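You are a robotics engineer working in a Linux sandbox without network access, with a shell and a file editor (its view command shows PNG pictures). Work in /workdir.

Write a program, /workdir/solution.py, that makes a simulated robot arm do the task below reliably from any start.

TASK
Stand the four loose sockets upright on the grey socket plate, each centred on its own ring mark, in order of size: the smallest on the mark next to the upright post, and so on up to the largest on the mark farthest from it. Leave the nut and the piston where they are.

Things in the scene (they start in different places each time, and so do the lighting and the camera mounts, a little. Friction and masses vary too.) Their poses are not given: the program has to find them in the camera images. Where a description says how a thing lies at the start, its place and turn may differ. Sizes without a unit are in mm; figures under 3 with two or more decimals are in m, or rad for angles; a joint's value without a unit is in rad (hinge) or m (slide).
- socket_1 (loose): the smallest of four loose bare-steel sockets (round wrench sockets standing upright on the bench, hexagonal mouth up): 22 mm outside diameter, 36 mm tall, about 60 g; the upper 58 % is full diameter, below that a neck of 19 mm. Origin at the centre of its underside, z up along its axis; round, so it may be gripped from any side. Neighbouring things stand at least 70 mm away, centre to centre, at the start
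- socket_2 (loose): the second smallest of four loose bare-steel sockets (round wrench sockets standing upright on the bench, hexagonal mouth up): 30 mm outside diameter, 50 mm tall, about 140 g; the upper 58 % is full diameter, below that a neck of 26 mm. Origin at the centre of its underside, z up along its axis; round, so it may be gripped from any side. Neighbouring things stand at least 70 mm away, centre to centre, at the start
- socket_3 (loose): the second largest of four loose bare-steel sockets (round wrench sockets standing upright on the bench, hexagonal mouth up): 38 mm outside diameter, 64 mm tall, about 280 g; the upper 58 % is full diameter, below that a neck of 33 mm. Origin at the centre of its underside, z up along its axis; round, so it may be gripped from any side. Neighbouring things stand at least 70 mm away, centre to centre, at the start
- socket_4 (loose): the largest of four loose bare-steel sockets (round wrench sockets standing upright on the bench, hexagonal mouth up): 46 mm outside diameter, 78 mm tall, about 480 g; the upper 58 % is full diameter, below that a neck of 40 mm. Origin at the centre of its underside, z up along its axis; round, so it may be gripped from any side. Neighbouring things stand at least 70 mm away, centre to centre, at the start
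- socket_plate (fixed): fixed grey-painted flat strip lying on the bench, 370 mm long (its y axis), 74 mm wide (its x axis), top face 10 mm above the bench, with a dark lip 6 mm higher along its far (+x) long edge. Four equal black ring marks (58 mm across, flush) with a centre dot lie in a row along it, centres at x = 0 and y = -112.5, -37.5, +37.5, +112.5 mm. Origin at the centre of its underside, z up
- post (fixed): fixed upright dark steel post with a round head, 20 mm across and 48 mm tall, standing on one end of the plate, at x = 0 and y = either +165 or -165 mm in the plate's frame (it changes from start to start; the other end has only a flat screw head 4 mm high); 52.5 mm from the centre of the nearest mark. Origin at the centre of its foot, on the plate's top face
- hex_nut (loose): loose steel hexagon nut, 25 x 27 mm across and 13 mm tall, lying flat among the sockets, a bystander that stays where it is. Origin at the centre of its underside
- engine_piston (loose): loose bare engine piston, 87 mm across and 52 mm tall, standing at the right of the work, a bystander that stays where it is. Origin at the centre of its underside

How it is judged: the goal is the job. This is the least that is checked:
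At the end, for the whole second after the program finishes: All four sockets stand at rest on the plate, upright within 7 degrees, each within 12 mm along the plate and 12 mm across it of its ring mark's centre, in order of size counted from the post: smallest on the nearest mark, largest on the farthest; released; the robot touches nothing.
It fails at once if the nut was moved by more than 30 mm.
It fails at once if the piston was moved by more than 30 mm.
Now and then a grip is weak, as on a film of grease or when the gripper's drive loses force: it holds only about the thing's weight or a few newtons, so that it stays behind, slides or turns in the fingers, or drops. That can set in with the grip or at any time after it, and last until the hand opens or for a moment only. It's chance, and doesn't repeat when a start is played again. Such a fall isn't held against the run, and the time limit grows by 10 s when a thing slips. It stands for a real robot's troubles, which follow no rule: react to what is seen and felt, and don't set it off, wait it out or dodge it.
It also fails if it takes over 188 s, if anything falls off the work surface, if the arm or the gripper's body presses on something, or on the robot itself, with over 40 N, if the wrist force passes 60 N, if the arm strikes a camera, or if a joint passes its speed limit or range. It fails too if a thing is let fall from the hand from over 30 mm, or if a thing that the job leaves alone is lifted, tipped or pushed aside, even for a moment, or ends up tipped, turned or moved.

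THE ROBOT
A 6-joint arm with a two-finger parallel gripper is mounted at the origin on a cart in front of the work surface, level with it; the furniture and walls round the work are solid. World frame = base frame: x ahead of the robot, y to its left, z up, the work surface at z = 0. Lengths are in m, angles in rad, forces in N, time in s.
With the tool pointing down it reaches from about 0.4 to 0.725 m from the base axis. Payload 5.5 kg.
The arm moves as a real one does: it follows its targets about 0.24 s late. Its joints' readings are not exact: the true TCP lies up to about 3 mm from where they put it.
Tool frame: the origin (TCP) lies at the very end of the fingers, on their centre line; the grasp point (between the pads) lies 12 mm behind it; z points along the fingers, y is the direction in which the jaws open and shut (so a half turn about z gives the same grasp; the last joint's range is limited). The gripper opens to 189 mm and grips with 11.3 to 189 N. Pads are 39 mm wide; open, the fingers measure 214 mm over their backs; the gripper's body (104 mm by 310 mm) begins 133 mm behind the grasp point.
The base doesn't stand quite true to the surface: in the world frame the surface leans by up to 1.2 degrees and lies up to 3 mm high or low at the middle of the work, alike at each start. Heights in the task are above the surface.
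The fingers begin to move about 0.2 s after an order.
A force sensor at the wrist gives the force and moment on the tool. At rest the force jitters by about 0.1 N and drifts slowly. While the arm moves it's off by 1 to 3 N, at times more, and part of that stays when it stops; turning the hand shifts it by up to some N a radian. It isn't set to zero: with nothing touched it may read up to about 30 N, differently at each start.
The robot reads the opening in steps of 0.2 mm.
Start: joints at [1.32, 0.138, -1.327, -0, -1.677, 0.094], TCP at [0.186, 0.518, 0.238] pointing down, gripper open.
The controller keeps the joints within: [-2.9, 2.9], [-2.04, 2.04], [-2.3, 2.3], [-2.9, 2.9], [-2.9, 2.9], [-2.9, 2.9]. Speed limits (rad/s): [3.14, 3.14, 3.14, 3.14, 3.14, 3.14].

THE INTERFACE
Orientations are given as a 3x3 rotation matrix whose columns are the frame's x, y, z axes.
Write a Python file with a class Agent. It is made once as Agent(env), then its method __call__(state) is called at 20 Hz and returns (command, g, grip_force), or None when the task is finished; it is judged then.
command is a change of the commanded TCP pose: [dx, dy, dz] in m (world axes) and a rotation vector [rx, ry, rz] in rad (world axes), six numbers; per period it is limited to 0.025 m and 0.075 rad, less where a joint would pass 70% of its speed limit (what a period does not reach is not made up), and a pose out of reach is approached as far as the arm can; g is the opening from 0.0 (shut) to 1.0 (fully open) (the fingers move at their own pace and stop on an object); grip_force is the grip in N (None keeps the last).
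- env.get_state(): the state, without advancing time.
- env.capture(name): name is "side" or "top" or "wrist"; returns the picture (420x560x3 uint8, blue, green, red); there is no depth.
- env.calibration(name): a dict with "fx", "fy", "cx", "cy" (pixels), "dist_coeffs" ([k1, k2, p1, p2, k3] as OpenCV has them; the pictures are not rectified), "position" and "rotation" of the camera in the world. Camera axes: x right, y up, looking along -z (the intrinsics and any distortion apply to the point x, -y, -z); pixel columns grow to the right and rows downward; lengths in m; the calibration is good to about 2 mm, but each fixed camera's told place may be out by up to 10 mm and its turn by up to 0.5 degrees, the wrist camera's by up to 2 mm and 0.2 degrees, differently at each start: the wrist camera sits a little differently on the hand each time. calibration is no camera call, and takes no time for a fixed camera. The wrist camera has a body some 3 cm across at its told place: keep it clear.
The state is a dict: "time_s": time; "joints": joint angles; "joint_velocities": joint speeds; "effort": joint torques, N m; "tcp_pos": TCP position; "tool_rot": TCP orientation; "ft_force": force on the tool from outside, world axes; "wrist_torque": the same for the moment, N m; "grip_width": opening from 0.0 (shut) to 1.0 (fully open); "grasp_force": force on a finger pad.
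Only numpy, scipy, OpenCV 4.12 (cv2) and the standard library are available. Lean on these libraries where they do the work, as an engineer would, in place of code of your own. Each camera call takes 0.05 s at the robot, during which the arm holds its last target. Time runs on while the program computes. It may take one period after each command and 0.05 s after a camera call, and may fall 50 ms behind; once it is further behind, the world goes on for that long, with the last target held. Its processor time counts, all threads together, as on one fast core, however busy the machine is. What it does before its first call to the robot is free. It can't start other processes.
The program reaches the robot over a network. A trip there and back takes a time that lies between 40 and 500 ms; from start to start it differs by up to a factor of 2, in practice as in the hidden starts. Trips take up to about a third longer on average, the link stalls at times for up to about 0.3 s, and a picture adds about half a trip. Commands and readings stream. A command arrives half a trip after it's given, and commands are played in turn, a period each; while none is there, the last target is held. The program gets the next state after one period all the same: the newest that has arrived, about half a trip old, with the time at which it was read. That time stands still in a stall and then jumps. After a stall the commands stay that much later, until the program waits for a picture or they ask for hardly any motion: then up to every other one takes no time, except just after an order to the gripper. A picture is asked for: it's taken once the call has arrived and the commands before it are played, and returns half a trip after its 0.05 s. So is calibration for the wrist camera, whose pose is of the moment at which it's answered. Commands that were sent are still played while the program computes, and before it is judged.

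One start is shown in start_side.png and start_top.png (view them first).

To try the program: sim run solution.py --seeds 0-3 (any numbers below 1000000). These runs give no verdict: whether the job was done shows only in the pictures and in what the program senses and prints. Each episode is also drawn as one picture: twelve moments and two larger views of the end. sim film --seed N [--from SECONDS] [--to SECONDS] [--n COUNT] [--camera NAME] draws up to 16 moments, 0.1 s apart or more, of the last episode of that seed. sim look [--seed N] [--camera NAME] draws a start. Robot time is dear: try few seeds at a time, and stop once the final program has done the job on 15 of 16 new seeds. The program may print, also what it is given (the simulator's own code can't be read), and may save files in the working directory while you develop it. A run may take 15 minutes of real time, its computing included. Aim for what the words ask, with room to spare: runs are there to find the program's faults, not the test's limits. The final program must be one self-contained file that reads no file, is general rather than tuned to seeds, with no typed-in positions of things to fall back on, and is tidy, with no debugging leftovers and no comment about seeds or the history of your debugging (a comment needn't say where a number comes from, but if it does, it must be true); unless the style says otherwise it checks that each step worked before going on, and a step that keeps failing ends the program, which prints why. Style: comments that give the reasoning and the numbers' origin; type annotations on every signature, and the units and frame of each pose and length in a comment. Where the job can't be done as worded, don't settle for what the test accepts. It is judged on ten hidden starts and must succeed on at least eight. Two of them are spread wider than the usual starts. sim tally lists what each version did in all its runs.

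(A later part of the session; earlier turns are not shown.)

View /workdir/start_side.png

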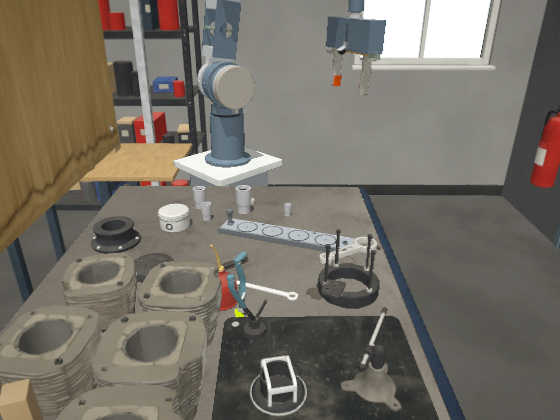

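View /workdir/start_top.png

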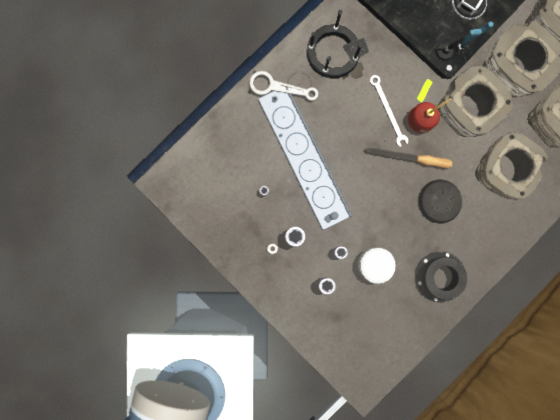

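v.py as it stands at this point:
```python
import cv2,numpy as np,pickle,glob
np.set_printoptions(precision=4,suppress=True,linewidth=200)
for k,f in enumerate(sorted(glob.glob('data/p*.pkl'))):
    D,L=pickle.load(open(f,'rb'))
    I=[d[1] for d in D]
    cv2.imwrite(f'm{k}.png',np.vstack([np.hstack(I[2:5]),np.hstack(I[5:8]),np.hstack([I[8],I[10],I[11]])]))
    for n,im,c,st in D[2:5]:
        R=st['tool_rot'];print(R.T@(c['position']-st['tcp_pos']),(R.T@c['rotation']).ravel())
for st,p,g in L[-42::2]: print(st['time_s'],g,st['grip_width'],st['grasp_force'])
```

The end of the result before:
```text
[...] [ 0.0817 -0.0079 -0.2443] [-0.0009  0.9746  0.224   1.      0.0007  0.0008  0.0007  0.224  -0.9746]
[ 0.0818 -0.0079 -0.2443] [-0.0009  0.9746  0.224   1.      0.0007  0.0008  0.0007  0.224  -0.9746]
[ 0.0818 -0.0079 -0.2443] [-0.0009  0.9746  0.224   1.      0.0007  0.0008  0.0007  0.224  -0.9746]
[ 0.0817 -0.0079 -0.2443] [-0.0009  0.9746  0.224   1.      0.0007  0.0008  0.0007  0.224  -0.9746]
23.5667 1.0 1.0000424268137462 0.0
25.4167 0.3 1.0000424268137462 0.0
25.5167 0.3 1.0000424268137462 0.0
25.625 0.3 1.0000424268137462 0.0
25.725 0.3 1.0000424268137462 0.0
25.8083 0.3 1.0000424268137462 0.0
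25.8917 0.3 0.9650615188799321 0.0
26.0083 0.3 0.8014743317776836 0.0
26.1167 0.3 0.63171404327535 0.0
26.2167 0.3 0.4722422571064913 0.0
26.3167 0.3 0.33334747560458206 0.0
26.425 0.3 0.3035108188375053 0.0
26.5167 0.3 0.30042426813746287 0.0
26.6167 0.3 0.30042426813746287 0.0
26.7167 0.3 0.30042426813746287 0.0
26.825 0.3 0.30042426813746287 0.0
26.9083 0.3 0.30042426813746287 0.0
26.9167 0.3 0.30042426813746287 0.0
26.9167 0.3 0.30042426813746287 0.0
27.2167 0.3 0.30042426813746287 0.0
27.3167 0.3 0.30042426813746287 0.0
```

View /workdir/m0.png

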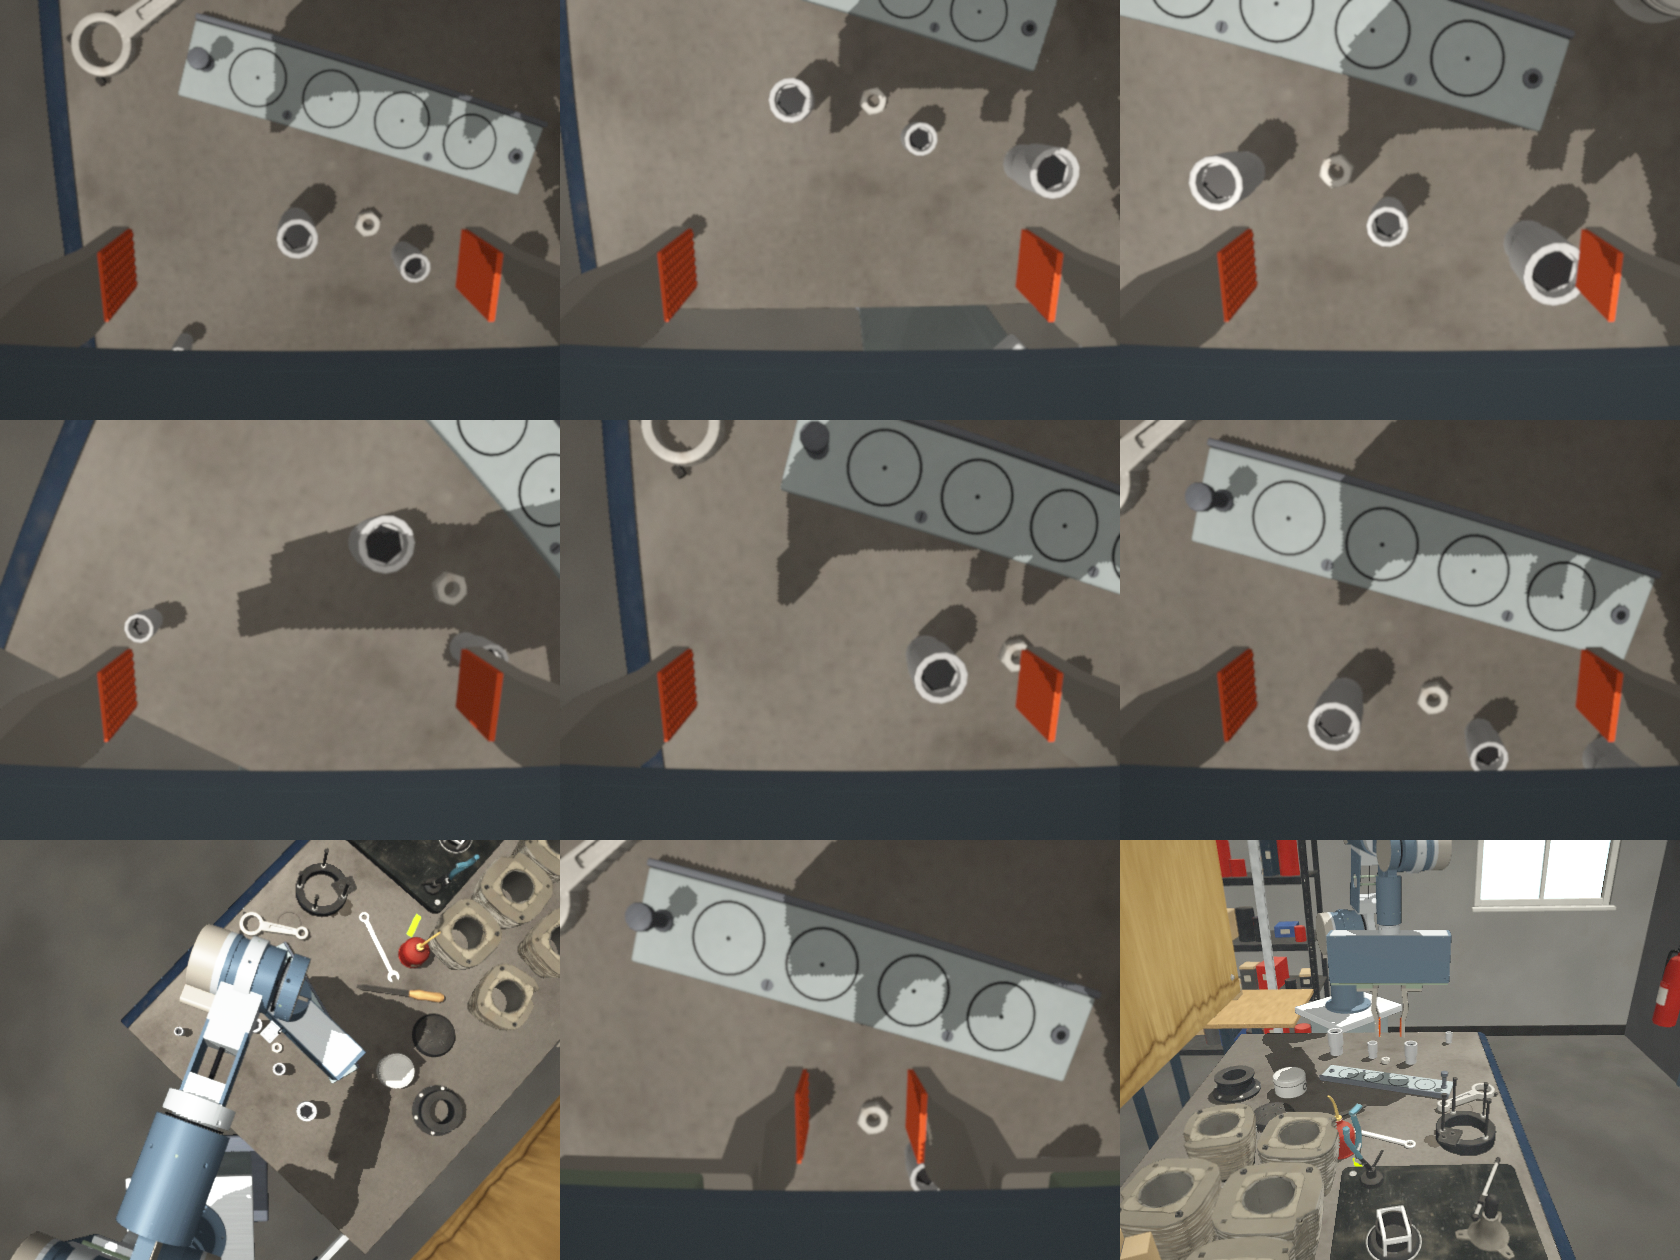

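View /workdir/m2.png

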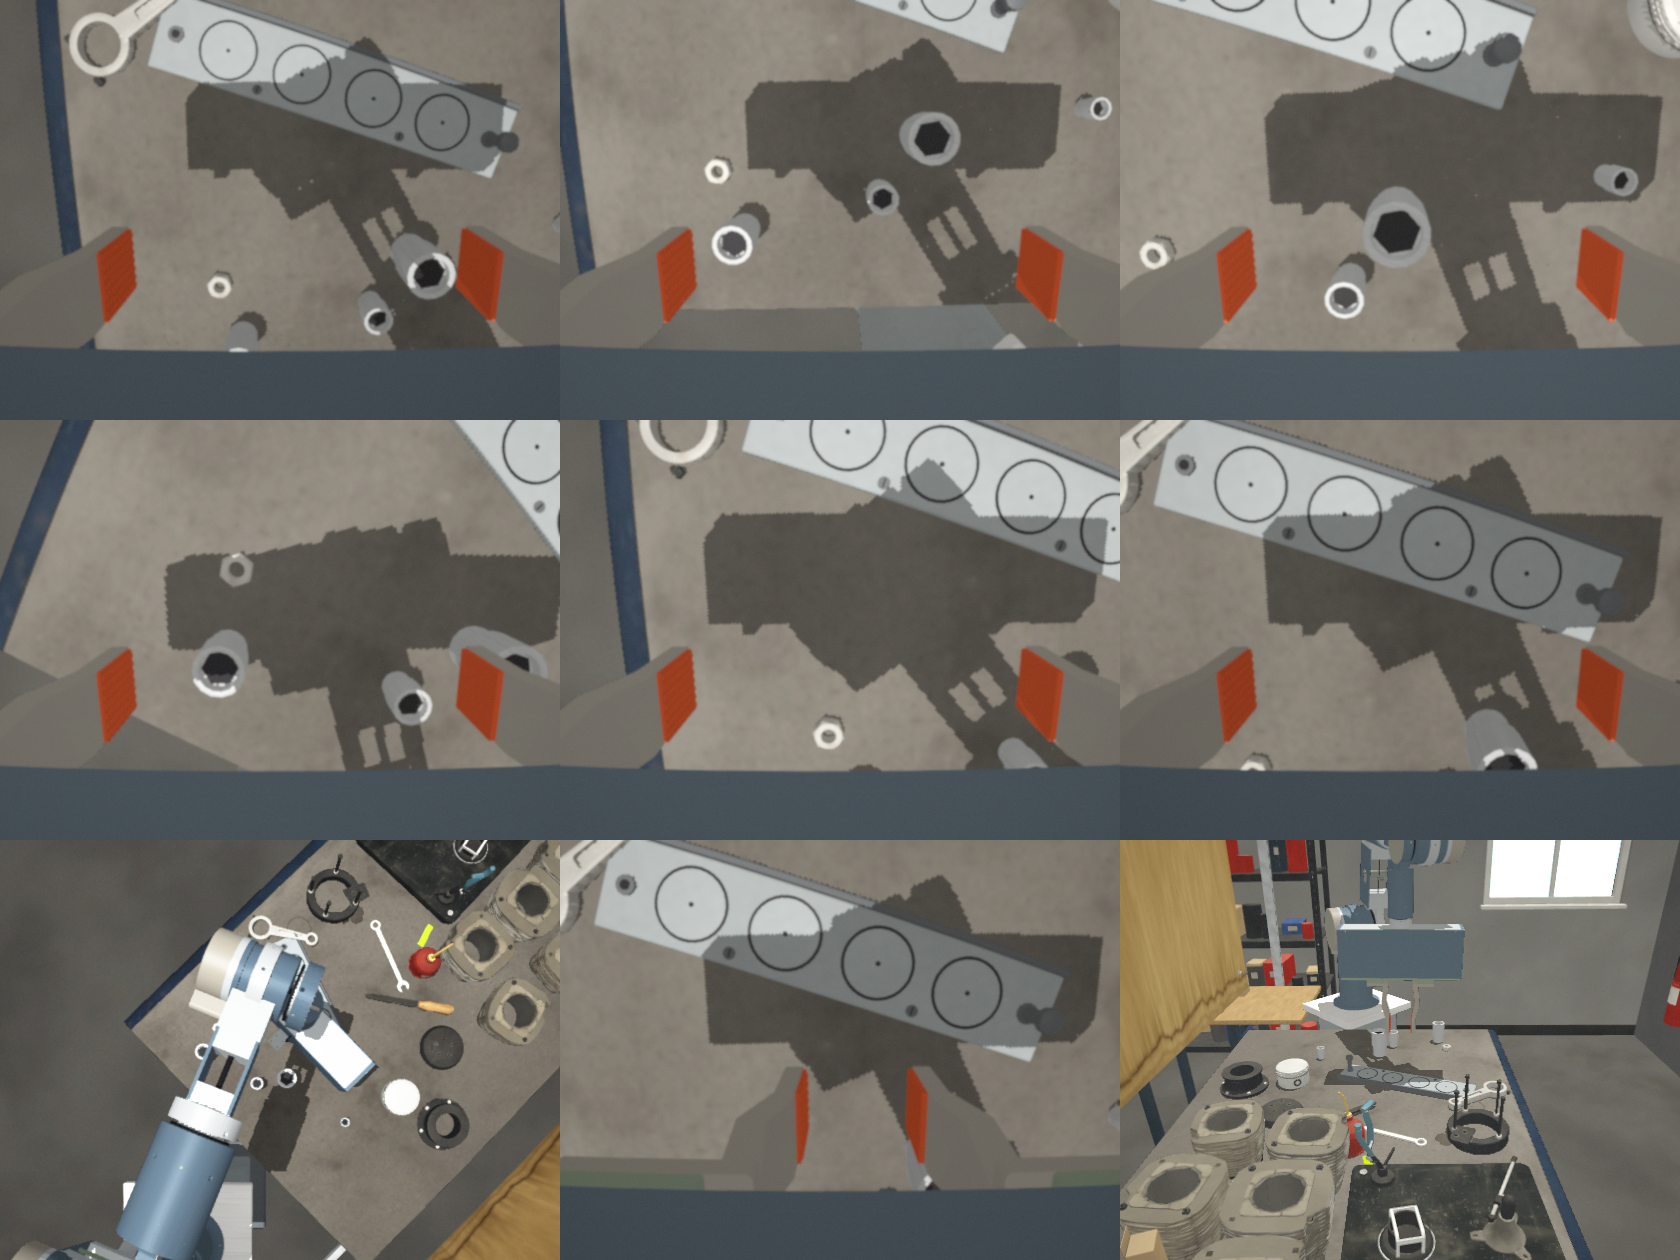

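```bash
cd /workdir; cat > v2.py <<'E'
import cv2,numpy as np,pickle,glob
D,L=pickle.load(open('data/p409414.pkl','rb'))
def proj(c,P):
    q=(np.array(P,float)-c['position'])@c['rotation']*[1,-1,-1]
    K=np.array([[c['fx'],0,c['cx']],[0,c['fy'],c['cy']],[0,0,1]])
    return cv2.projectPoints(q,np.zeros(3),np.zeros(3),K,c['dist_coeffs'])[0][:,0]
def z(d,x,y,w,h,k,draw=True):
    im=cv2.resize(d[1][y:y+h,x:x+w],None,fx=k,fy=k,interpolation=cv2.INTER_CUBIC)
    st=d[3];hw=st['grip_width']*.189/2
    if draw:
      for t,col in((0,(0,255,0)),(.0125,(255,0,0)),(.025,(0,255,255))):
        P=[st['tcp_pos']+st['tool_rot']@[0,s*(hw+t),-h] for s in(1,-1) for h in np.arange(0,.15,.02)]
        for u in proj(d[2],P): cv2.circle(im,tuple(int(v) for v in (u-[x,y]+.5)*k),2,col,-1)
    return im
a=z(D[11],230,125,100,80,8); b=z(D[10],130,190,200,160,4); c=z(D[0],240,150,200,160,4,0); d=z(D[1],305,25,100,80,8)
cv2.imwrite('m.png',np.vstack([np.hstack([a,b]),np.hstack([c,d])]))
E
python3 v2.py
```

View /workdir/m.png

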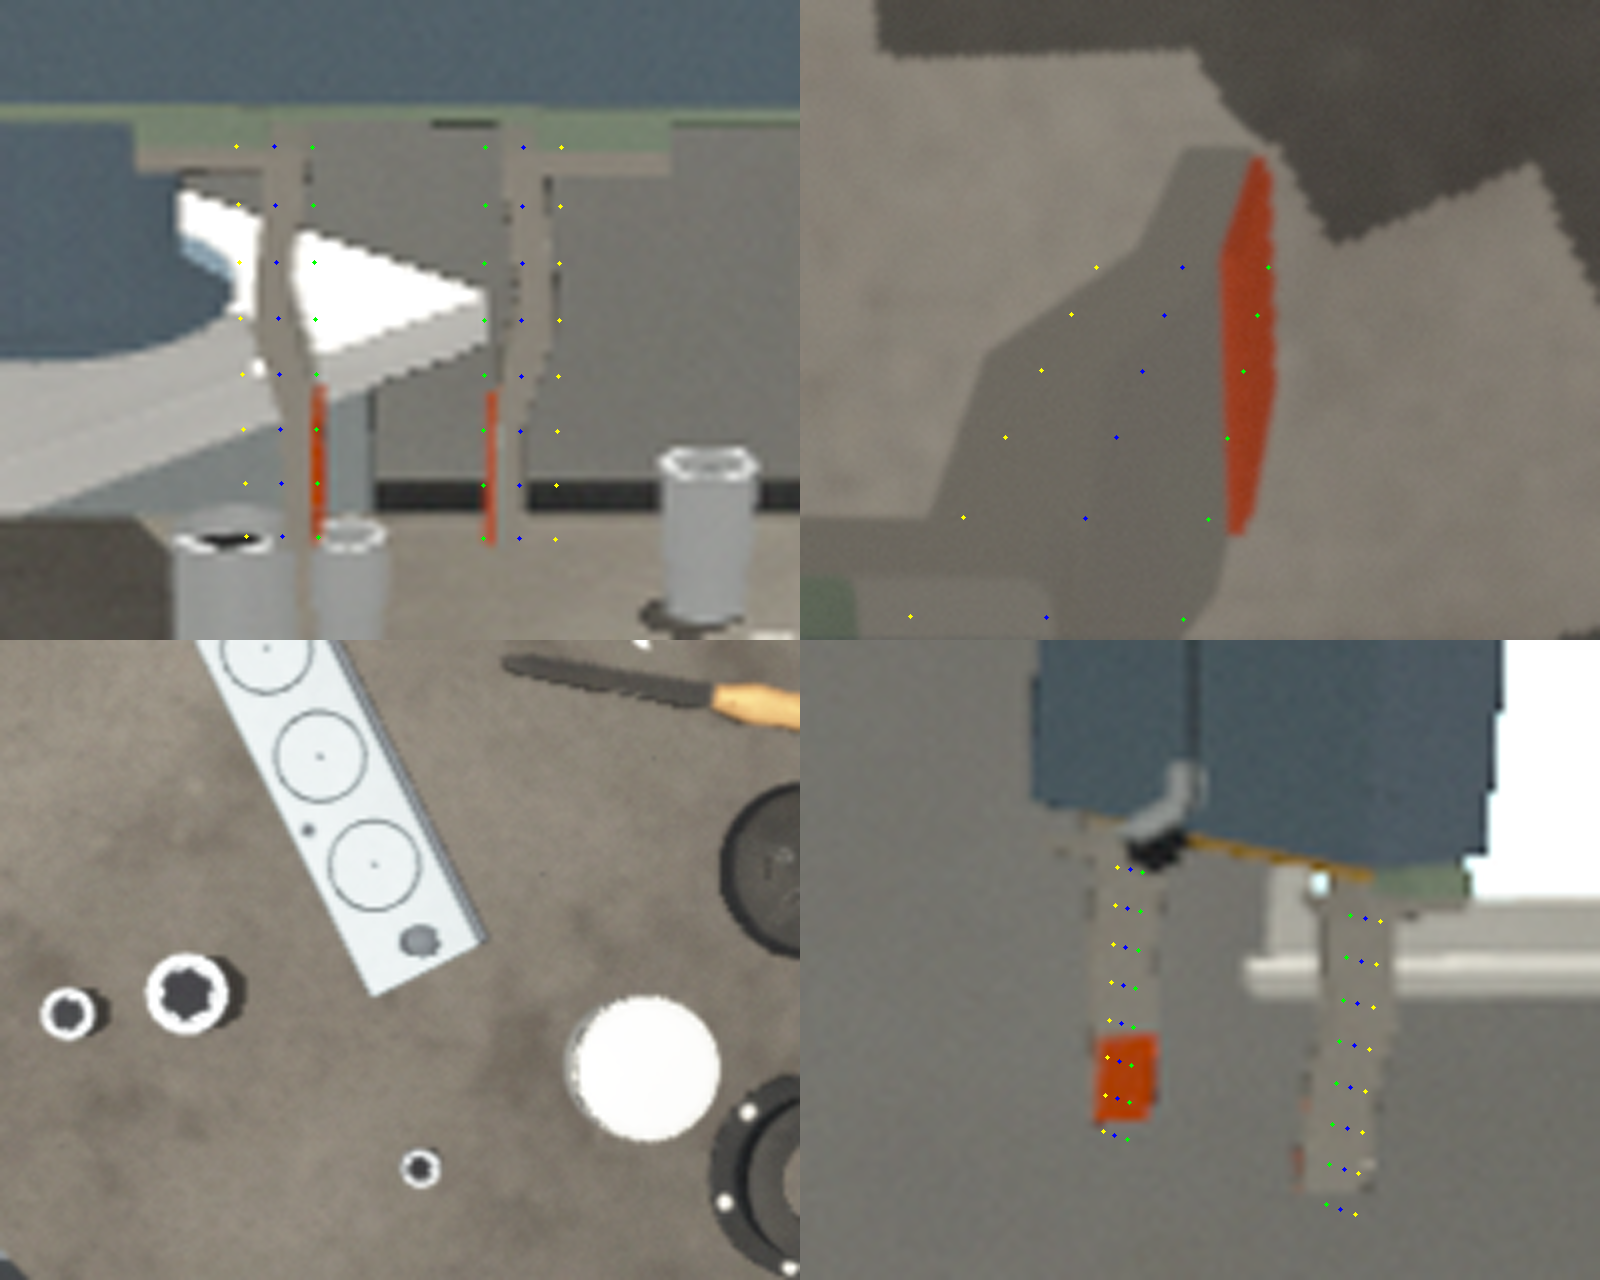

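```bash
cd /workdir; cat > v3.py <<'E'
import cv2,numpy as np,pickle,glob
def K(c): return np.array([[c['fx'],0,c['cx']],[0,c['fy'],c['cy']],[0,0,1]])
def proj(c,P):
    q=(np.array(P,float)-c['position'])@c['rotation']*[1,-1,-1]
    return cv2.projectPoints(q,np.zeros(3),np.zeros(3),K(c),c['dist_coeffs'])[0][:,0]
def back(c,u,z):
    n=cv2.undistortPoints(np.array([[u]],float),K(c),c['dist_coeffs'])[0,0]; d=c['rotation']@[n[0],-n[1],-1]
    return c['position']+d*(z-c['position'][2])/d[2]
A=pickle.load(open('data/p393797.pkl','rb'))[0];B=pickle.load(open('data/p409414.pkl','rb'))[0]
H=[.036,.05,.064,.078,.013];R=[.011,.015,.019,.023,.013]
T=[]
for d,u,i in [(A[3],(230,100),2),(A[3],(360,138),1),(A[3],(494,172),3),(A[4],(96,182),2),(A[4],(267,226),1),(A[5],(385,124),2),(A[5],(139,207),0),(A[3],(313,101),4),(B[3],(372,139),3),(B[3],(322,198),1),(B[4],(276,232),3),(B[4],(224,299),1),(B[4],(501,181),0),(B[5],(219,250),2),(B[5],(236,150),4)]:
    p=back(d[2],u,H[i]); g=np.linspace(-1.5,1.5,301)*R[i]; X,Y=np.meshgrid(g,g)
    m=proj(d[2],p+np.c_[X.ravel(),Y.ravel(),0*X.ravel()]).reshape(301,301,2).astype('f4')
    im=cv2.remap(d[1],m,None,cv2.INTER_CUBIC)
    for r in (60,80,100):
        for a in np.arange(0,6.28,.5236): cv2.circle(im,(int(150+r*np.cos(a)),int(150+r*np.sin(a))),1,(0,0,255),-1)
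    T.append(im)
cv2.imwrite('m.png',np.vstack([np.hstack(T[i:i+5]) for i in (0,5,10)]))
E
python3 v3.py
```

View /workdir/m.png

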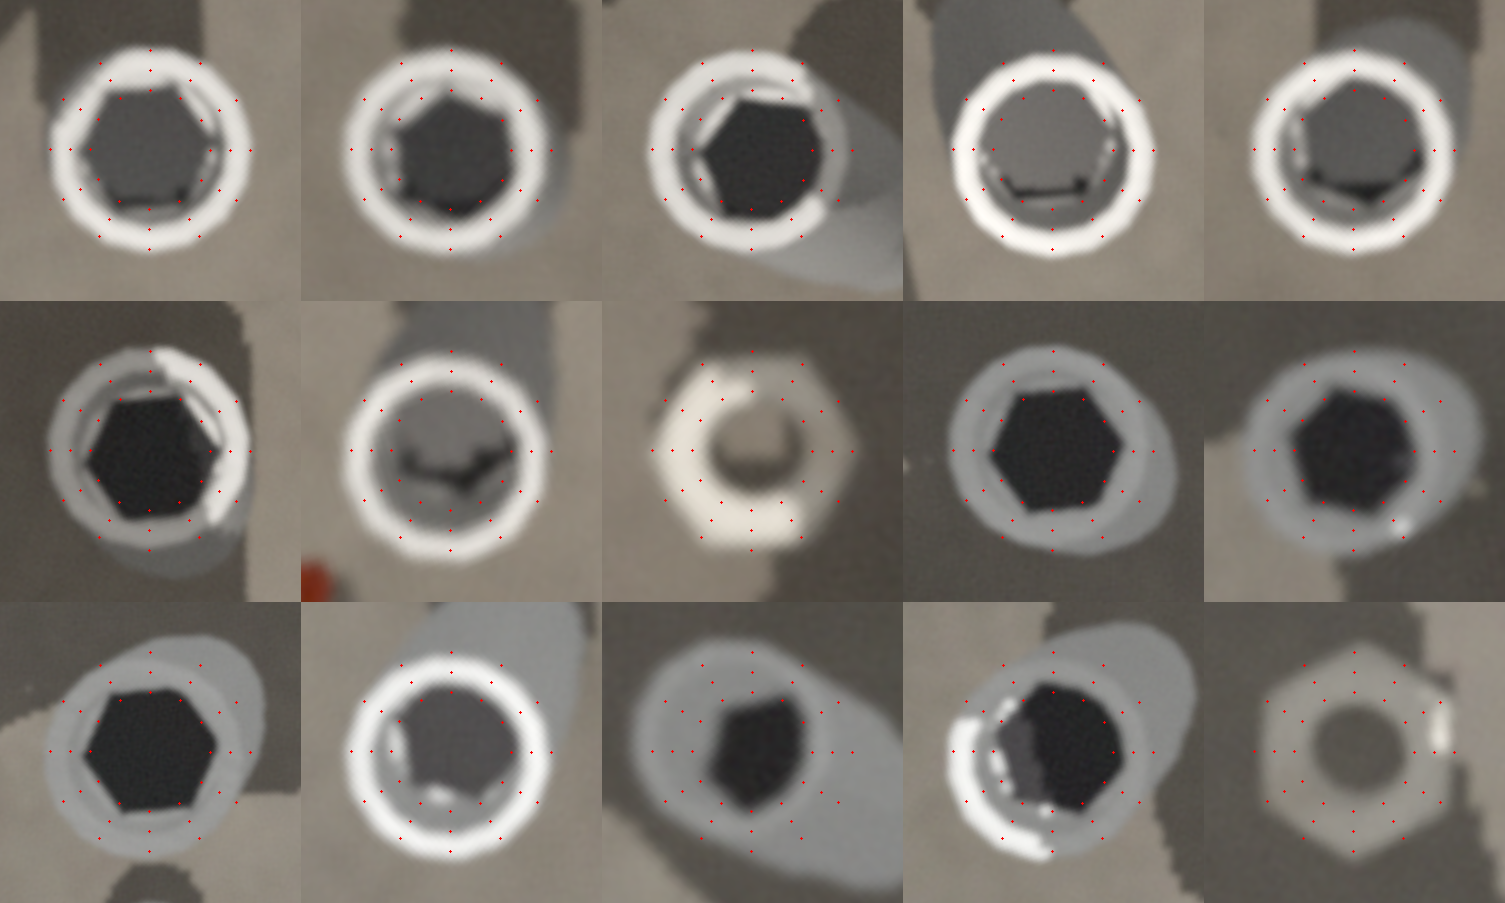

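```bash
cd /workdir; cat > part1.py <<'E'
"""Stand four sockets on the plate's ring marks, the smallest next to the post.

The top camera gives the rough layout. The wrist camera, which is calibrated five times
better, measures the marks and each socket from two places. A socket is carried low, set
down by feel and then looked at again; one that slipped is found and fetched anew.

Units are m, rad, N and s. Points are in the world frame unless a comment says otherwise.
"""
from __future__ import annotations

from dataclasses import dataclass, replace
from typing import Any, Callable, Generator, Optional

import cv2
import numpy as np
from scipy import ndimage, optimize
from scipy.spatial.transform import Rotation

Array = np.ndarray
Command = tuple[Array, float, float]  # pose change (m, rad; world), opening (0..1), grip (N)
Steps = Generator[Command, None, Any]  # an action: yields one command per period

# Sizes from the task description, m.
SOCKET_SIZES = ((0.011, 0.036), (0.015, 0.050), (0.019, 0.064), (0.023, 0.078))  # radius, height
NUT_SIZE = (0.0135, 0.013)
PISTON_SIZE = (0.0435, 0.052)
POST_SIZE = (0.010, 0.048)
HEAD_SHARE = 0.58  # share of a socket's height that has the full diameter
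NECK_SHARE = 0.865  # neck diameter over full diameter
PLATE_HALF = np.array([0.037, 0.185])  # plate frame, x and y
PLATE_TOP = 0.010
MARK_Y = np.array([-0.1125, -0.0375, 0.0375, 0.1125])  # plate frame
POST_Y = 0.165  # plate frame, at one end or the other
SCREW_HEIGHT = 0.004
REACH = (0.33, 0.75)  # from the base axis: the stated 0.4 to 0.725, widened for searching

# Sizes read off wrist pictures.
MOUTH_SHARE = 0.76  # inner over outer radius of a socket's flat rim
NUT_HOLE_SHARE = 0.45  # the same for the nut
RING_RADIUS = 0.028  # m, to the middle of a mark's line
SCREW_RADIUS = 0.0045  # m, the dark recess in the screw head
POST_HEAD_HEIGHT = 0.043  # m above the plate, where the post's head is widest


class StepFailed(Exception):
    """A step's check did not pass; the message says why."""


def heading(angle: float | Array) -> Array:
    """Level unit vectors (..., 3) at the given angles (rad) from the x axis."""
    return np.stack([np.cos(angle), np.sin(angle), np.zeros_like(angle)], axis=-1)


def up(height: float) -> Array:
    """A vertical vector of the given length (m)."""
    return np.array([0.0, 0.0, height])


def azimuth(vector: Array) -> float:
    """Direction (rad from the x axis) of a vector seen from above."""
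    return float(np.arctan2(vector[1], vector[0]))


def span(vector: Array) -> Array:
    """Level length (m) of vectors (..., 2 or 3)."""
    return np.hypot(vector[..., 0], vector[..., 1])


def facing_out(yaw: float, point: Array) -> float:
    """Of yaw and its half turns (rad), the one nearest to the direction from base to point (m)."""
    return azimuth(point) + (yaw - azimuth(point) + np.pi / 2) % np.pi - np.pi / 2


SPOKES = heading(np.linspace(0, 2 * np.pi, 72, endpoint=False))


@dataclass(eq=False)
class Thing:
    """A round thing on the bench or the plate."""

    name: str
    radius: float  # m
    height: float  # m
    foot: Array  # m: the point of the support under its centre
    lying: Optional[float] = None  # rad from the x axis: where a fallen socket's mouth points

    def columns(self) -> Array:
        """Upright cylinders that cover it: rows of x, y, z of the top, radius (m)."""
        if self.lying is None:
            return np.array([[*(self.foot + up(self.height)), self.radius]])
        top = self.foot + up(2 * self.radius)
        return np.array([[*(top + share * self.height * heading(self.lying)), self.radius]
                         for share in (-0.4, 0.0, 0.4)])


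@dataclass
class Plate:
    """The plate's frame, lifted to its top face."""

    centre: Array  # m
    yaw: float  # rad: direction of its x axis, which points away from the robot
    slope: float = 0.0  # rise per length along its y axis

    def point(self, x: float | Array, y: float | Array) -> Array:
        """World points (m) of the top face at plate coordinates x, y (m)."""
        along = heading(self.yaw + np.pi / 2) + up(self.slope)
        return self.centre + np.multiply.outer(x, heading(self.yaw)) + np.multiply.outer(y, along)

    def distance(self, point: Array) -> float:
        """How far (m) a world point lies outside the outline; negative inside."""
        local = heading(self.yaw + np.array([0, np.pi / 2])) @ (point - self.centre)
        return float(np.max(np.abs(local) - PLATE_HALF))


# ---------------------------------------------------------------------------- seeing


class View:
    """A grey picture with the camera that took it (position in m and rotation, world)."""

    def __init__(self, picture: Array, camera: dict[str, Any]) -> None:
        self.grey = cv2.cvtColor(picture, cv2.COLOR_BGR2GRAY).astype(np.float32)
        # On a log scale an edge is as strong in the arm's shadow as in the light.
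        self.log = np.log(self.grey + 10)
        self.matrix = np.array([[camera["fx"], 0, camera["cx"]],
                                [0, camera["fy"], camera["cy"]], [0, 0, 1]])
        self.distortion = np.asarray(camera["dist_coeffs"], float)
        self.position = np.asarray(camera["position"], float)
        self.axes = np.asarray(camera["rotation"]) * [1, -1, -1]  # as OpenCV has them

    def sample(self, image: Array, points: Array) -> Array:
        """Values of an image of this view where world points (..., 3; m) appear."""
        local = (points.reshape(-1, 3) - self.position) @ self.axes
        pixels = cv2.projectPoints(local, np.zeros(3), np.zeros(3), self.matrix, self.distortion)[0]
        values = ndimage.map_coordinates(image, pixels[:, 0, ::-1].T, order=1, mode="nearest")
        return values.reshape(points.shape[:-1])

    def at_height(self, point: Array, z: float) -> Array:
        """The point (m) at height z (m) on the line of sight through a point (m)."""
        sight = point - self.position
        return self.position + sight * (z - self.position[2]) / sight[2]


class Patch:
    """A level square round centre (m) as a view shows it: columns along x, rows along y.

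    What lies in its plane appears at true size, step (m) per pixel, out to half (m).
    """

    def __init__(self, view: View, centre: Array, half: float, step: float) -> None:
        count = int(half / step)
        self.step = step
        self.corner = centre - [count * step, count * step, 0]
        to_ray = view.axes.T @ np.c_[[step, 0, 0], [0, step, 0], self.corner - view.position]
        maps = cv2.initUndistortRectifyMap(view.matrix, view.distortion, np.linalg.inv(to_ray),
                                           np.eye(3), (2 * count + 1,) * 2, cv2.CV_32FC1)
        self.grey = cv2.remap(view.grey, *maps, cv2.INTER_LINEAR, borderMode=cv2.BORDER_REPLICATE)
        self.log = np.log(self.grey + 10)
        rows, columns = np.indices(self.grey.shape)
        self.points = self.corner + step * np.dstack([columns, rows, np.zeros_like(rows)])

    def radii(self, half: float) -> Array:
        """A square kernel reaching out to half (m) that holds distances (m) from its middle."""
        line = np.arange(-int(half / self.step), int(half / self.step) + 1) * self.step
        return np.hypot(*np.meshgrid(line, line)).astype(np.float32)

    def band_mean(self, image: Array, inner: float, outer: float) -> Array:
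        """Round each pixel, the mean of an image between two radii (m)."""
        radii = self.radii(outer)
        band = ((radii >= inner) & (radii <= outer)).astype(np.float32)
        return cv2.filter2D(image, -1, band / band.sum())

    def outline_match(self, outline: Array, normals: Array) -> Array:
        """For each pixel, how well (-1..1) edges follow an outline (offsets, m) put there.

        Edge directions are doubled, so that light on dark counts as much as dark on light
        and clutter averages to nothing. An edge counts fully from about 3 % per pixel.
        """
        slope = (cv2.Scharr(self.log, -1, 1, 0) + 1j * cv2.Scharr(self.log, -1, 0, 1)) / 32
        edges = slope ** 2 / (np.abs(slope) ** 2 + 0.03 ** 2)
        cells = np.rint(outline[:, :2] / self.step).astype(int)
        middle = np.abs(cells).max()
        kernel = np.zeros((2 * middle + 1,) * 2, np.complex64)
        np.add.at(kernel, (cells[:, 1] + middle, cells[:, 0] + middle),
                  (normals[:, 0] + 1j * normals[:, 1]) ** 2 / len(cells))
        return cv2.filter2D(edges.real, -1, kernel.real) + cv2.filter2D(edges.imag, -1, kernel.imag)

    def peaks(self, score: Array, count: int, apart: float) -> list[tuple[float, Array]]:
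        """The highest local maxima of a map, at least apart (m) apart: score and point (m)."""
        is_peak = score == ndimage.maximum_filter(score, 2 * int(apart / self.step) + 1)
        values, points = score[is_peak], self.points[is_peak]
        return [(float(values[k]), points[k]) for k in np.argsort(-values)[:count]]


def dark_lines(log: Array) -> Array:
    """How much darker than its surroundings each pixel of a thin line is; shadows drop out."""
    return cv2.morphologyEx(log, cv2.MORPH_BLACKHAT, np.ones((7, 7), np.uint8))


def in_reach(points: Array) -> Array:
    """Whether points (..., 3; m) lie in the ring that the arm works in."""
    return (span(points) > REACH[0]) & (span(points) < REACH[1])


def find_plate(top: View) -> Plate:
    """The plate, roughly: the place and turn at which four rings in a row all show."""
    patch = Patch(top, top.at_height(top.position + top.axes[:, 2], PLATE_TOP), 0.6, 0.002)
    lines = np.minimum(dark_lines(patch.log), 0.15)  # capped: a ring must show all round
    rings = (patch.band_mean(lines, RING_RADIUS - 0.002, RING_RADIUS + 0.002)
             - patch.band_mean(lines, 0.006, RING_RADIUS - 0.006))
    places = np.array([point for _, point in patch.peaks(rings, 12, RING_RADIUS)])

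    def weakest_ring(plate: Plate) -> float:
        cells = (plate.point(0.0, MARK_Y) - patch.corner)[:, 1::-1] / patch.step
        return float(ndimage.map_coordinates(rings, cells.T, order=1).min())

    # Each pair of rings is tried as the two inner or the two outer marks.
    plates = [Plate((a + b) / 2, facing_out(azimuth(a - b) + np.pi / 2, a + b))
              for k, a in enumerate(places) for b in places[:k]]
    plate = max(plates, key=weakest_ring)
    if weakest_ring(plate) < 0.025 or not in_reach(plate.centre):
        raise StepFailed("the top camera shows no plate within reach")
    return plate


def fit_plate(views: list[View], rough: Plate) -> Plate:
    """The plate from its four rings, each triangulated in two wrist views."""
    marks = []
    for guess in rough.point(0.0, MARK_Y):
        sightings = []
        for view in views:
            patch = Patch(view, guess, 0.065, 0.001)
            rings = patch.band_mean(dark_lines(patch.log), RING_RADIUS - 0.001, RING_RADIUS + 0.001)
            # The top camera errs by up to 25 mm; the next ring is 75 mm away.
            centre = patch.peaks(rings * (span(patch.points - guess) < 0.035), 1, 0.01)[0][1]
            radii = RING_RADIUS + np.linspace(-0.003, 0.003, 25)
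            profiles = view.sample(dark_lines(view.log), centre + SPOKES[:, None] * radii[:, None])
            centre, support = fit_circle(centre, radii, profiles, RING_RADIUS)
            if support < 0.5:
                raise StepFailed("a ring mark does not show in the wrist camera")
            sightings.append((view, centre))
        marks.append(triangulate(sightings))
    along, centre = np.polyfit(MARK_Y, marks, 1)
    return Plate(centre, azimuth(along) - np.pi / 2, along[2])


def post_evidence(view: View, foot: Array) -> float:
    """Positive if the post's head shows above a plate end's foot (m), negative for the screw."""
    def circle_match(radius: float, height: float) -> float:
        patch = Patch(view, foot + up(height), 0.02, 0.0007)
        score = patch.outline_match(radius * SPOKES, SPOKES)
        return float(score[span(patch.points - foot) < 0.002].max())

    return circle_match(POST_SIZE[0], POST_HEAD_HEIGHT) - circle_match(SCREW_RADIUS, SCREW_HEIGHT)


def find_loose_things(top: View, plate: Plate) -> list[Thing]:
    """The four sockets (smallest first), the nut and the piston, roughly, by their bright tops."""
    kinds = [(f"socket {k + 1}", size, MOUTH_SHARE) for k, size in enumerate(SOCKET_SIZES)]
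    kinds += [("nut", NUT_SIZE, NUT_HOLE_SHARE), ("piston", PISTON_SIZE, 0.0)]
    matches = []  # kind, score, centre of the top (m)
    for kind, (_, (radius, height), hole) in enumerate(kinds):
        patch = Patch(top, plate.centre + up(height - PLATE_TOP), 0.45, 0.0015)
        radii = patch.radii(radius + 0.008)
        inside = np.minimum(radius - radii, radii - hole * radius if hole else radius)
        # Blurred by about 1.5 mm, as the top camera shows things.
        template = cv2.GaussianBlur(np.clip(inside / patch.step + 0.5, 0, 1), (0, 0), 1.0)
        score = np.pad(cv2.matchTemplate(patch.grey, template, cv2.TM_CCOEFF_NORMED), len(radii) // 2)
        # Correlation ignores contrast, so faint stains are weighed down. Ring-shaped tools
        # lie beyond the plate, out of reach.
        contrast = (patch.band_mean(patch.log, hole * radius, radius)
                    - patch.band_mean(patch.log, radius + 0.003, radius + 0.008))
        score *= np.clip(contrast / 0.15, 0, 1) * in_reach(patch.points)
        matches += [(kind, *peak) for peak in patch.peaks(score, 7, 0.02)]

    # The sockets resemble each other and the nut, so the spots are shared out jointly.
    sights = np.array([top.at_height(point, 0.0) for _, _, point in matches])
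    spots = np.argmax(span(sights[:, None] - sights) < 0.025, axis=1)
    scores = np.zeros((len(kinds), len(matches)))
    tops = np.zeros((*scores.shape, 3))
    for (kind, score, point), spot in zip(matches, spots):
        if score > scores[kind, spot]:
            scores[kind, spot], tops[kind, spot] = score, point
    things = []
    for kind, spot in zip(*optimize.linear_sum_assignment(scores, maximize=True)):
        name, (radius, height), _ = kinds[kind]
        if scores[kind, spot] < 0.3:
            raise StepFailed(f"the top camera does not show the {name}")
        things.append(Thing(name, radius, height, tops[kind, spot] - up(height)))
    return things


def fit_circle(centre: Array, radii: Array, profiles: Array, radius: float) -> tuple[Array, float]:
    """Fit a level circle of about the given radius (m) to the peaks of profiles along SPOKES.

    The profiles were taken at radii (m) from centre (m). Returns the new centre (m) and the
    share of spokes whose peak lies within 0.6 mm of the circle.
    """
    found = radii[ndimage.gaussian_filter1d(profiles, 1.5, axis=1).argmax(axis=1)]
    points = SPOKES[:, :2] * found[:, None]

    def misses(fit: Array) -> Array:
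        # Glare widens a bright rim a little, so the radius may give, against a spring.
        return np.r_[span(points - fit[:2]) - radius - fit[2], np.full(8, fit[2])]

    fit = optimize.least_squares(misses, np.zeros(3), loss="cauchy", f_scale=0.0003, x_scale=0.001,
                                 gtol=None, ftol=1e-4, bounds=([-1, -1, -0.001], [1, 1, 0.001]))
    return centre + [*fit.x[:2], 0], float(np.mean(np.abs(fit.fun[:len(points)]) < 0.0006))


def find_rim(view: View, radius: float, guess: Array, within: float) -> Optional[Array]:
    """Centre (m) of an upright socket's rim of a radius (m), level with and within (m) of guess."""
    patch = Patch(view, guess, within + radius + 0.004, 0.0007)
    mouth = (patch.band_mean(patch.log, MOUTH_SHARE * radius, radius)
             - patch.band_mean(patch.log, 0.0, 0.6 * radius))
    score = patch.outline_match(radius * SPOKES, SPOKES) * np.clip(mouth / 0.4, 0, 1)
    best, best_support = None, 0.5  # in shadow, half the rim may merge with the socket's side
    for match, centre in patch.peaks(score * (span(patch.points - guess) < within), 3, 0.002):
        radii = radius + np.linspace(-0.002, 0.002, 21)
        profiles = view.sample(view.grey, centre + SPOKES[:, None] * radii[:, None])
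        centre, support = fit_circle(centre, radii, np.abs(np.gradient(profiles, axis=1)), radius)
        if match > 0.35 and support > best_support:
            best, best_support = centre, support
    return best


def triangulate(sightings: list[tuple[View, Array]]) -> Array:
    """The point (m) nearest to the lines of sight from each view through its point (m)."""
    rows, sides = [], []
    for view, point in sightings:
        sight = (point - view.position) / np.linalg.norm(point - view.position)
        rows.append(np.eye(3) - np.outer(sight, sight))
        sides.append(rows[-1] @ point)
    return np.linalg.lstsq(np.vstack(rows), np.concatenate(sides), rcond=None)[0]
E
cat > t1.py <<'E'
import pickle,glob,time
from part1 import *
import part1
np.set_printoptions(precision=4,suppress=True,linewidth=200)
fc=part1.fit_circle; pk=Patch.peaks; log=[]
def f(*a):
    r=fc(*a); log.append(round(r[1],2)); return r
def p(s,*a):
    r=pk(s,*a); log.append([round(x[0],2) for x in r]); return r
part1.fit_circle=f; Patch.peaks=p
for f in sorted(glob.glob('data/p*.pkl')):
    D,L=pickle.load(open(f,'rb')); V=[View(d[1],d[2]) for d in D]
    t=time.process_time(); pl=find_plate(V[0]); T=find_loose_things(V[0],pl); print(pl,time.process_time()-t); print(*log,sep='\n'); log.clear()
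    p2=fit_plate([V[2],V[7]],pl); print(p2,log); log.clear()
    for v in (V[2],V[6],V[7]): print([round(post_evidence(v,p2.point(0.,s*POST_Y)),2) for s in(1,-1)])
    for th in T:
        print(th)
        if 'socket' not in th.name: continue
        S=[]
        for k in range(2,8):
            r=find_rim(V[k],th.radius,th.foot+up(th.height),.03); print('  ',k,r,log); log.clear()
            if r is not None:S.append((V[k],r))
        if len(S)>1: print('  ->',triangulate(S)-up(th.height))
E
python3 t1.py
```

```text
Plate(centre=array([ 0.5651, -0.3105,  0.01  ]), yaw=-1.0756630633264925, slope=0.0) 0.5234150129999999
[0.14, 0.14, 0.14, 0.14, 0.11, 0.07, 0.07, 0.07, 0.07, 0.06, 0.06, 0.06]
[0.89, 0.73, 0.47, 0.44, 0.4, 0.4, 0.4]
[0.85, 0.51, 0.39, 0.38, 0.37, 0.35, 0.33]
[0.8, 0.46, 0.41, 0.38, 0.38, 0.38, 0.36]
[0.85, 0.44, 0.29, 0.29, 0.29, 0.29, 0.28]
[0.95, 0.61, 0.59, 0.56, 0.51, 0.48, 0.43]
[0.97, 0.63, 0.48, 0.48, 0.48, 0.47, 0.47]
Plate(centre=array([ 0.5549, -0.3131,  0.0174]), yaw=-1.0771609308223566, slope=np.float64(-0.0005866892875721408)) [[0.39], 1.0, [0.52], 1.0, [0.37], 0.97, [0.5], 1.0, [0.39], 1.0, [0.47], 0.99, [0.37], 1.0, [0.43], 1.0]
[0.31, -0.78]
[0.54, 0.09]
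[-0.1, -0.7]
Thing(name='socket 1', radius=0.011, height=0.036, foot=array([0.5246, 0.015 , 0.    ]), lying=None)
   2 None [[0.07, 0.06, 0.06], 0.33, 0.42, 0.39]
   3 None [[0.03, 0.03, 0.03], 0.35, 0.39, 0.51]
   4 None [[0.01, 0.01, 0.01], 0.24, 0.39, 0.21]
   5 [0.5149 0.0099 0.036 ] [[0.95, 0.1, 0.06], 1.0, 0.4, 0.31]
   6 None [[0.0, 0.0, 0.0], 0.28, 0.32, 0.29]
   7 None [[0.0, 0.0, 0.0], 0.43, 0.25, 0.39]
Thing(name='socket 2', radius=0.015, height=0.05, foot=array([ 0.4226, -0.2325,  0.    ]), lying=None)
   2 [ 0.4128 -0.237   0.05  ] [[0.94, 0.25, 0.07], 1.0, 0.36, 0.32]
   3 [ 0.4135 -0.2364  0.05  ] [[0.95, 0.17, 0.07], 1.0, 0.54, 0.43]
   4 [ 0.4135 -0.2361  0.05  ] [[0.96, 0.15, 0.13], 1.0, 0.31, 0.42]
   5 None [[0.05, 0.05, 0.04], 0.4, 0.49, 0.29]
   6 None [[0.07, 0.04, 0.04], 0.47, 0.31, 0.33]
   7 [ 0.4128 -0.2362  0.05  ] [[0.73, 0.05, 0.05], 0.79, 0.39, 0.4]
  -> [ 0.4138 -0.2366  0.0019]
Thing(name='socket 3', radius=0.019, height=0.064, foot=array([ 0.5321, -0.174 ,  0.    ]), lying=None)
   2 [ 0.5217 -0.1794  0.064 ] [[0.94, 0.49, 0.45], 1.0, 0.26, 0.31]
   3 [ 0.5229 -0.1787  0.064 ] [[0.93, 0.36, 0.01], 0.9, 0.26, 0.21]
   4 [ 0.5232 -0.1781  0.064 ] [[0.96, 0.01, 0.01], 1.0, 0.26, 0.24]
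   5 [ 0.5224 -0.1806  0.064 ] [[0.93, 0.52, 0.41], 1.0, 0.31, 0.36]
   6 [ 0.5213 -0.1791  0.064 ] [[0.95, 0.44, 0.43], 1.0, 0.28, 0.43]
   7 [ 0.5219 -0.1782  0.064 ] [[0.96, 0.02, 0.01], 1.0, 0.36, 0.31]
  -> [ 0.5225 -0.1796  0.0033]
Thing(name='socket 4', radius=0.023, height=0.078, foot=array([ 0.3191, -0.2955,  0.    ]), lying=None)
   2 None [[0.04, 0.03, 0.03], 0.43, 0.28, 0.31]
   3 [ 0.3101 -0.2986  0.078 ] [[0.9, 0.44, 0.37], 0.96, 0.29, 0.26]
   4 [ 0.3102 -0.2987  0.078 ] [[0.71, 0.34, 0.33], 0.81, 0.29, 0.24]
   5 None [[0.0, 0.0, 0.0], 0.28, 0.25, 0.31]
   6 None [[0.0, 0.0, 0.0], 0.29, 0.32, 0.39]
   7 None [[0.03, 0.03, 0.02], 0.39, 0.38, 0.38]
  -> [ 0.31   -0.2987 -0.0003]
Thing(name='nut', radius=0.0135, height=0.013, foot=array([ 0.4781, -0.228 ,  0.    ]), lying=None)
Thing(name='piston', radius=0.0435, height=0.052, foot=array([ 0.4091, -0.519 ,  0.    ]), lying=None)
Plate(centre=array([ 0.5943, -0.1916,  0.01  ]), yaw=-0.6788845649174367, slope=0.0) 0.4104330639999998
[0.14, 0.14, 0.14, 0.14, 0.09, 0.08, 0.08, 0.07, 0.07, 0.07, 0.07, 0.07]
[0.9, 0.8, 0.45, 0.44, 0.42, 0.42, 0.4]
[0.84, 0.49, 0.39, 0.34, 0.33, 0.32, 0.31]
[0.83, 0.44, 0.43, 0.43, 0.42, 0.41, 0.41]
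[0.83, 0.42, 0.35, 0.31, 0.29, 0.29, 0.29]
[0.95, 0.71, 0.58, 0.52, 0.51, 0.51, 0.46]
[0.98, 0.61, 0.51, 0.5, 0.46, 0.45, 0.44]
Plate(centre=array([ 0.6002, -0.205 ,  0.0168]), yaw=-0.6803586782360685, slope=np.float64(0.00809469232808268)) [[0.32], 1.0, [0.39], 1.0, [0.32], 1.0, [0.44], 1.0, [0.34], 1.0, [0.41], 0.93, [0.37], 1.0, [0.46], 1.0]
[0.11, -0.91]
[0.09, -0.77]
[-0.0, -0.82]
Thing(name='socket 1', radius=0.011, height=0.036, foot=array([ 0.3588, -0.2216,  0.    ]), lying=None)
   2 [ 0.3651 -0.2334  0.036 ] [[0.9, 0.1, 0.02], 0.99, 0.42, 0.39]
   3 [ 0.3658 -0.2324  0.036 ] [[0.92, 0.01, 0.01], 1.0, 0.35, 0.31]
   4 [ 0.3654 -0.2322  0.036 ] [[0.88, 0.04, 0.03], 0.75, 0.36, 0.28]
   5 None [[0.04, 0.02, 0.02], 0.46, 0.26, 0.28]
   6 None [[0.01, 0.01, 0.01], 0.33, 0.36, 0.43]
   7 None [[0.02, 0.01, 0.0], 0.43, 0.36, 0.47]
  -> [ 0.366  -0.2328  0.0015]
Thing(name='socket 2', radius=0.015, height=0.05, foot=array([ 0.4578, -0.3821,  0.    ]), lying=None)
   2 [ 0.4634 -0.3959  0.05  ] [[0.93, 0.12, 0.1], 1.0, 0.58, 0.5]
   3 None [[0.1, 0.03, 0.02], 0.39, 0.35, 0.32]
   4 [ 0.4642 -0.3952  0.05  ] [[0.57, 0.07, 0.07], 0.71, 0.29, 0.35]
   5 None [[0.01, 0.01, 0.01], 0.18, 0.33, 0.22]
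   6 None [[0.0, 0.0, 0.0], 0.39, 0.17, 0.46]
   7 [ 0.4632 -0.3954  0.05  ] [[0.95, 0.09, 0.04], 1.0, 0.26, 0.29]
  -> [ 0.4642 -0.3948  0.0026]
Thing(name='socket 3', radius=0.019, height=0.064, foot=array([ 0.5118, -0.1586,  0.    ]), lying=None)
   2 [ 0.5178 -0.1708  0.064 ] [[0.91, 0.34, 0.03], 1.0, 0.33, 0.28]
   3 [ 0.519  -0.1699  0.064 ] [[0.93, 0.02, 0.01], 1.0, 0.43, 0.42]
   4 [ 0.5194 -0.169   0.064 ] [[0.93, 0.43, 0.43], 1.0, 0.29, 0.36]
   5 [ 0.5179 -0.1712  0.064 ] [[0.95, 0.54, 0.42], 1.0, 0.39, 0.33]
   6 [ 0.5174 -0.1709  0.064 ] [[0.9, 0.42, 0.32], 0.99, 0.32, 0.32]
   7 [ 0.5176 -0.1693  0.064 ] [[0.89, 0.42, 0.35], 0.99, 0.35, 0.42]
  -> [ 0.5185 -0.1708  0.0032]
Thing(name='socket 4', radius=0.023, height=0.078, foot=array([ 0.5028, -0.0251,  0.    ]), lying=None)
   2 None [[0.31, 0.15, 0.1], 0.58, 0.32, 0.33]
   3 [ 0.5099 -0.0349  0.078 ] [[0.61, 0.31, 0.22], 0.78, 0.31, 0.47]
   4 None [[0.0, 0.0, 0.0], 0.21, 0.22, 0.32]
   5 [ 0.5086 -0.0357  0.078 ] [[0.95, 0.42, 0.37], 0.97, 0.33, 0.36]
   6 None [[0.0, 0.0, 0.0], 0.33, 0.38, 0.43]
   7 None [[0.0, 0.0, 0.0], 0.25, 0.21, 0.33]
  -> [ 0.5095 -0.0375  0.006 ]
Thing(name='nut', radius=0.0135, height=0.013, foot=array([ 0.3393, -0.2906,  0.    ]), lying=None)
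Thing(name='piston', radius=0.0435, height=0.052, foot=array([ 0.3453, -0.4661,  0.    ]), lying=None)
Plate(centre=array([ 0.5975, -0.3088,  0.01  ]), yaw=-1.1150225708181911, slope=0.0) 0.3930838170000004
[0.14, 0.14, 0.13, 0.13, 0.09, 0.08, 0.08, 0.08, 0.07, 0.07, 0.06, 0.06]
[0.9, 0.86, 0.43, 0.39, 0.38, 0.38, 0.38]
[0.91, 0.4, 0.4, 0.39, 0.36, 0.33, 0.3]
[0.86, 0.5, 0.49, 0.37, 0.34, 0.33, 0.33]
[0.87, 0.41, 0.41, 0.35, 0.29, 0.27, 0.26]
[0.97, 0.79, 0.54, 0.48, 0.44, 0.42, 0.41]
[0.98, 0.6, 0.49, 0.49, 0.49, 0.48, 0.47]
Plate(centre=array([ 0.5908, -0.309 ,  0.0159]), yaw=-1.1094521854417483, slope=np.float64(0.00824124965686331)) [[0.43], 1.0, [0.53], 1.0, [0.43], 1.0, [0.52], 1.0, [0.37], 1.0, [0.45], 1.0, [0.35], 1.0, [0.44], 1.0]
[-0.82, 0.49]
[0.06, 0.03]
[-0.94, 0.05]
Thing(name='socket 1', radius=0.011, height=0.036, foot=array([ 0.311 , -0.3823,  0.    ]), lying=None)
   2 None [[0.0, 0.0, 0.0], 0.29, 0.5, 0.32]
   3 [ 0.306  -0.3843  0.036 ] [[0.91, 0.05, 0.03], 0.93, 0.39, 0.65]
   4 [ 0.3054 -0.385   0.036 ] [[0.75, 0.4, 0.05], 0.61, 0.6, 0.38]
   5 None [[0.0, 0.0, 0.0], 0.43, 0.46, 0.47]
   6 None [[0.0, 0.0, 0.0], 0.35, 0.22, 0.26]
   7 None [[0.0, 0.0, 0.0], 0.42, 0.43, 0.31]
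  -> [ 0.3048 -0.3853 -0.002 ]
Thing(name='socket 2', radius=0.015, height=0.05, foot=array([ 0.404 , -0.1693,  0.    ]), lying=None)
   2 [ 0.3966 -0.1721  0.05  ] [[0.77, 0.49, 0.03], 0.88, 0.36, 0.5]
   3 [ 0.3977 -0.1715  0.05  ] [[0.68, 0.63, 0.25], 0.64, 0.72, 0.39]
   4 [ 0.397  -0.1709  0.05  ] [[0.95, 0.11, 0.09], 1.0, 0.54, 0.53]
   5 [ 0.3969 -0.1729  0.05  ] [[0.75, 0.46, 0.35], 0.93, 0.29, 0.5]
   6 None [[0.03, 0.03, 0.02], 0.35, 0.28, 0.36]
   7 None [[0.0, 0.0, 0.0], 0.33, 0.33, 0.42]
  -> [ 0.398  -0.1722  0.0027]
Thing(name='socket 3', radius=0.019, height=0.064, foot=array([ 0.479 , -0.0418,  0.    ]), lying=None)
   2 None [[0.05, 0.03, 0.03], 0.33, 0.31, 0.42]
   3 [ 0.4722 -0.0422  0.064 ] [[0.93, 0.01, 0.01], 1.0, 0.39, 0.21]
   4 None [[0.0, 0.0, 0.0], 0.26, 0.18, 0.43]
   5 [ 0.4713 -0.044   0.064 ] [[0.61, 0.36, 0.34], 0.85, 0.36, 0.4]
   6 None [[0.0, 0.0, 0.0], 0.4, 0.28, 0.24]
   7 None [[0.0, 0.0, 0.0], 0.24, 0.5, 0.25]
  -> [ 0.4726 -0.0451  0.0063]
Thing(name='socket 4', radius=0.023, height=0.078, foot=array([ 0.416 , -0.2398,  0.    ]), lying=None)
   2 [ 0.4089 -0.2433  0.078 ] [[0.83, 0.39, 0.37], 0.96, 0.31, 0.21]
   3 [ 0.4097 -0.2423  0.078 ] [[0.84, 0.59, 0.28], 0.86, 0.29, 0.43]
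   4 [ 0.4092 -0.2422  0.078 ] [[0.57, 0.44, 0.41], 0.79, 0.35, 0.46]
   5 None [[0.08, 0.06, 0.06], 0.42, 0.36, 0.39]
   6 None [[0.0, 0.0, 0.0], 0.25, 0.4, 0.33]
   7 None [[0.29, 0.1, 0.09], 0.54, 0.44, 0.42]
  -> [ 0.4097 -0.2427  0.0014]
Thing(name='nut', radius=0.0135, height=0.013, foot=array([ 0.5405, -0.0703,  0.    ]), lying=None)
Thing(name='piston', radius=0.0435, height=0.052, foot=array([ 0.371 , -0.5158,  0.    ]), lying=None)
```

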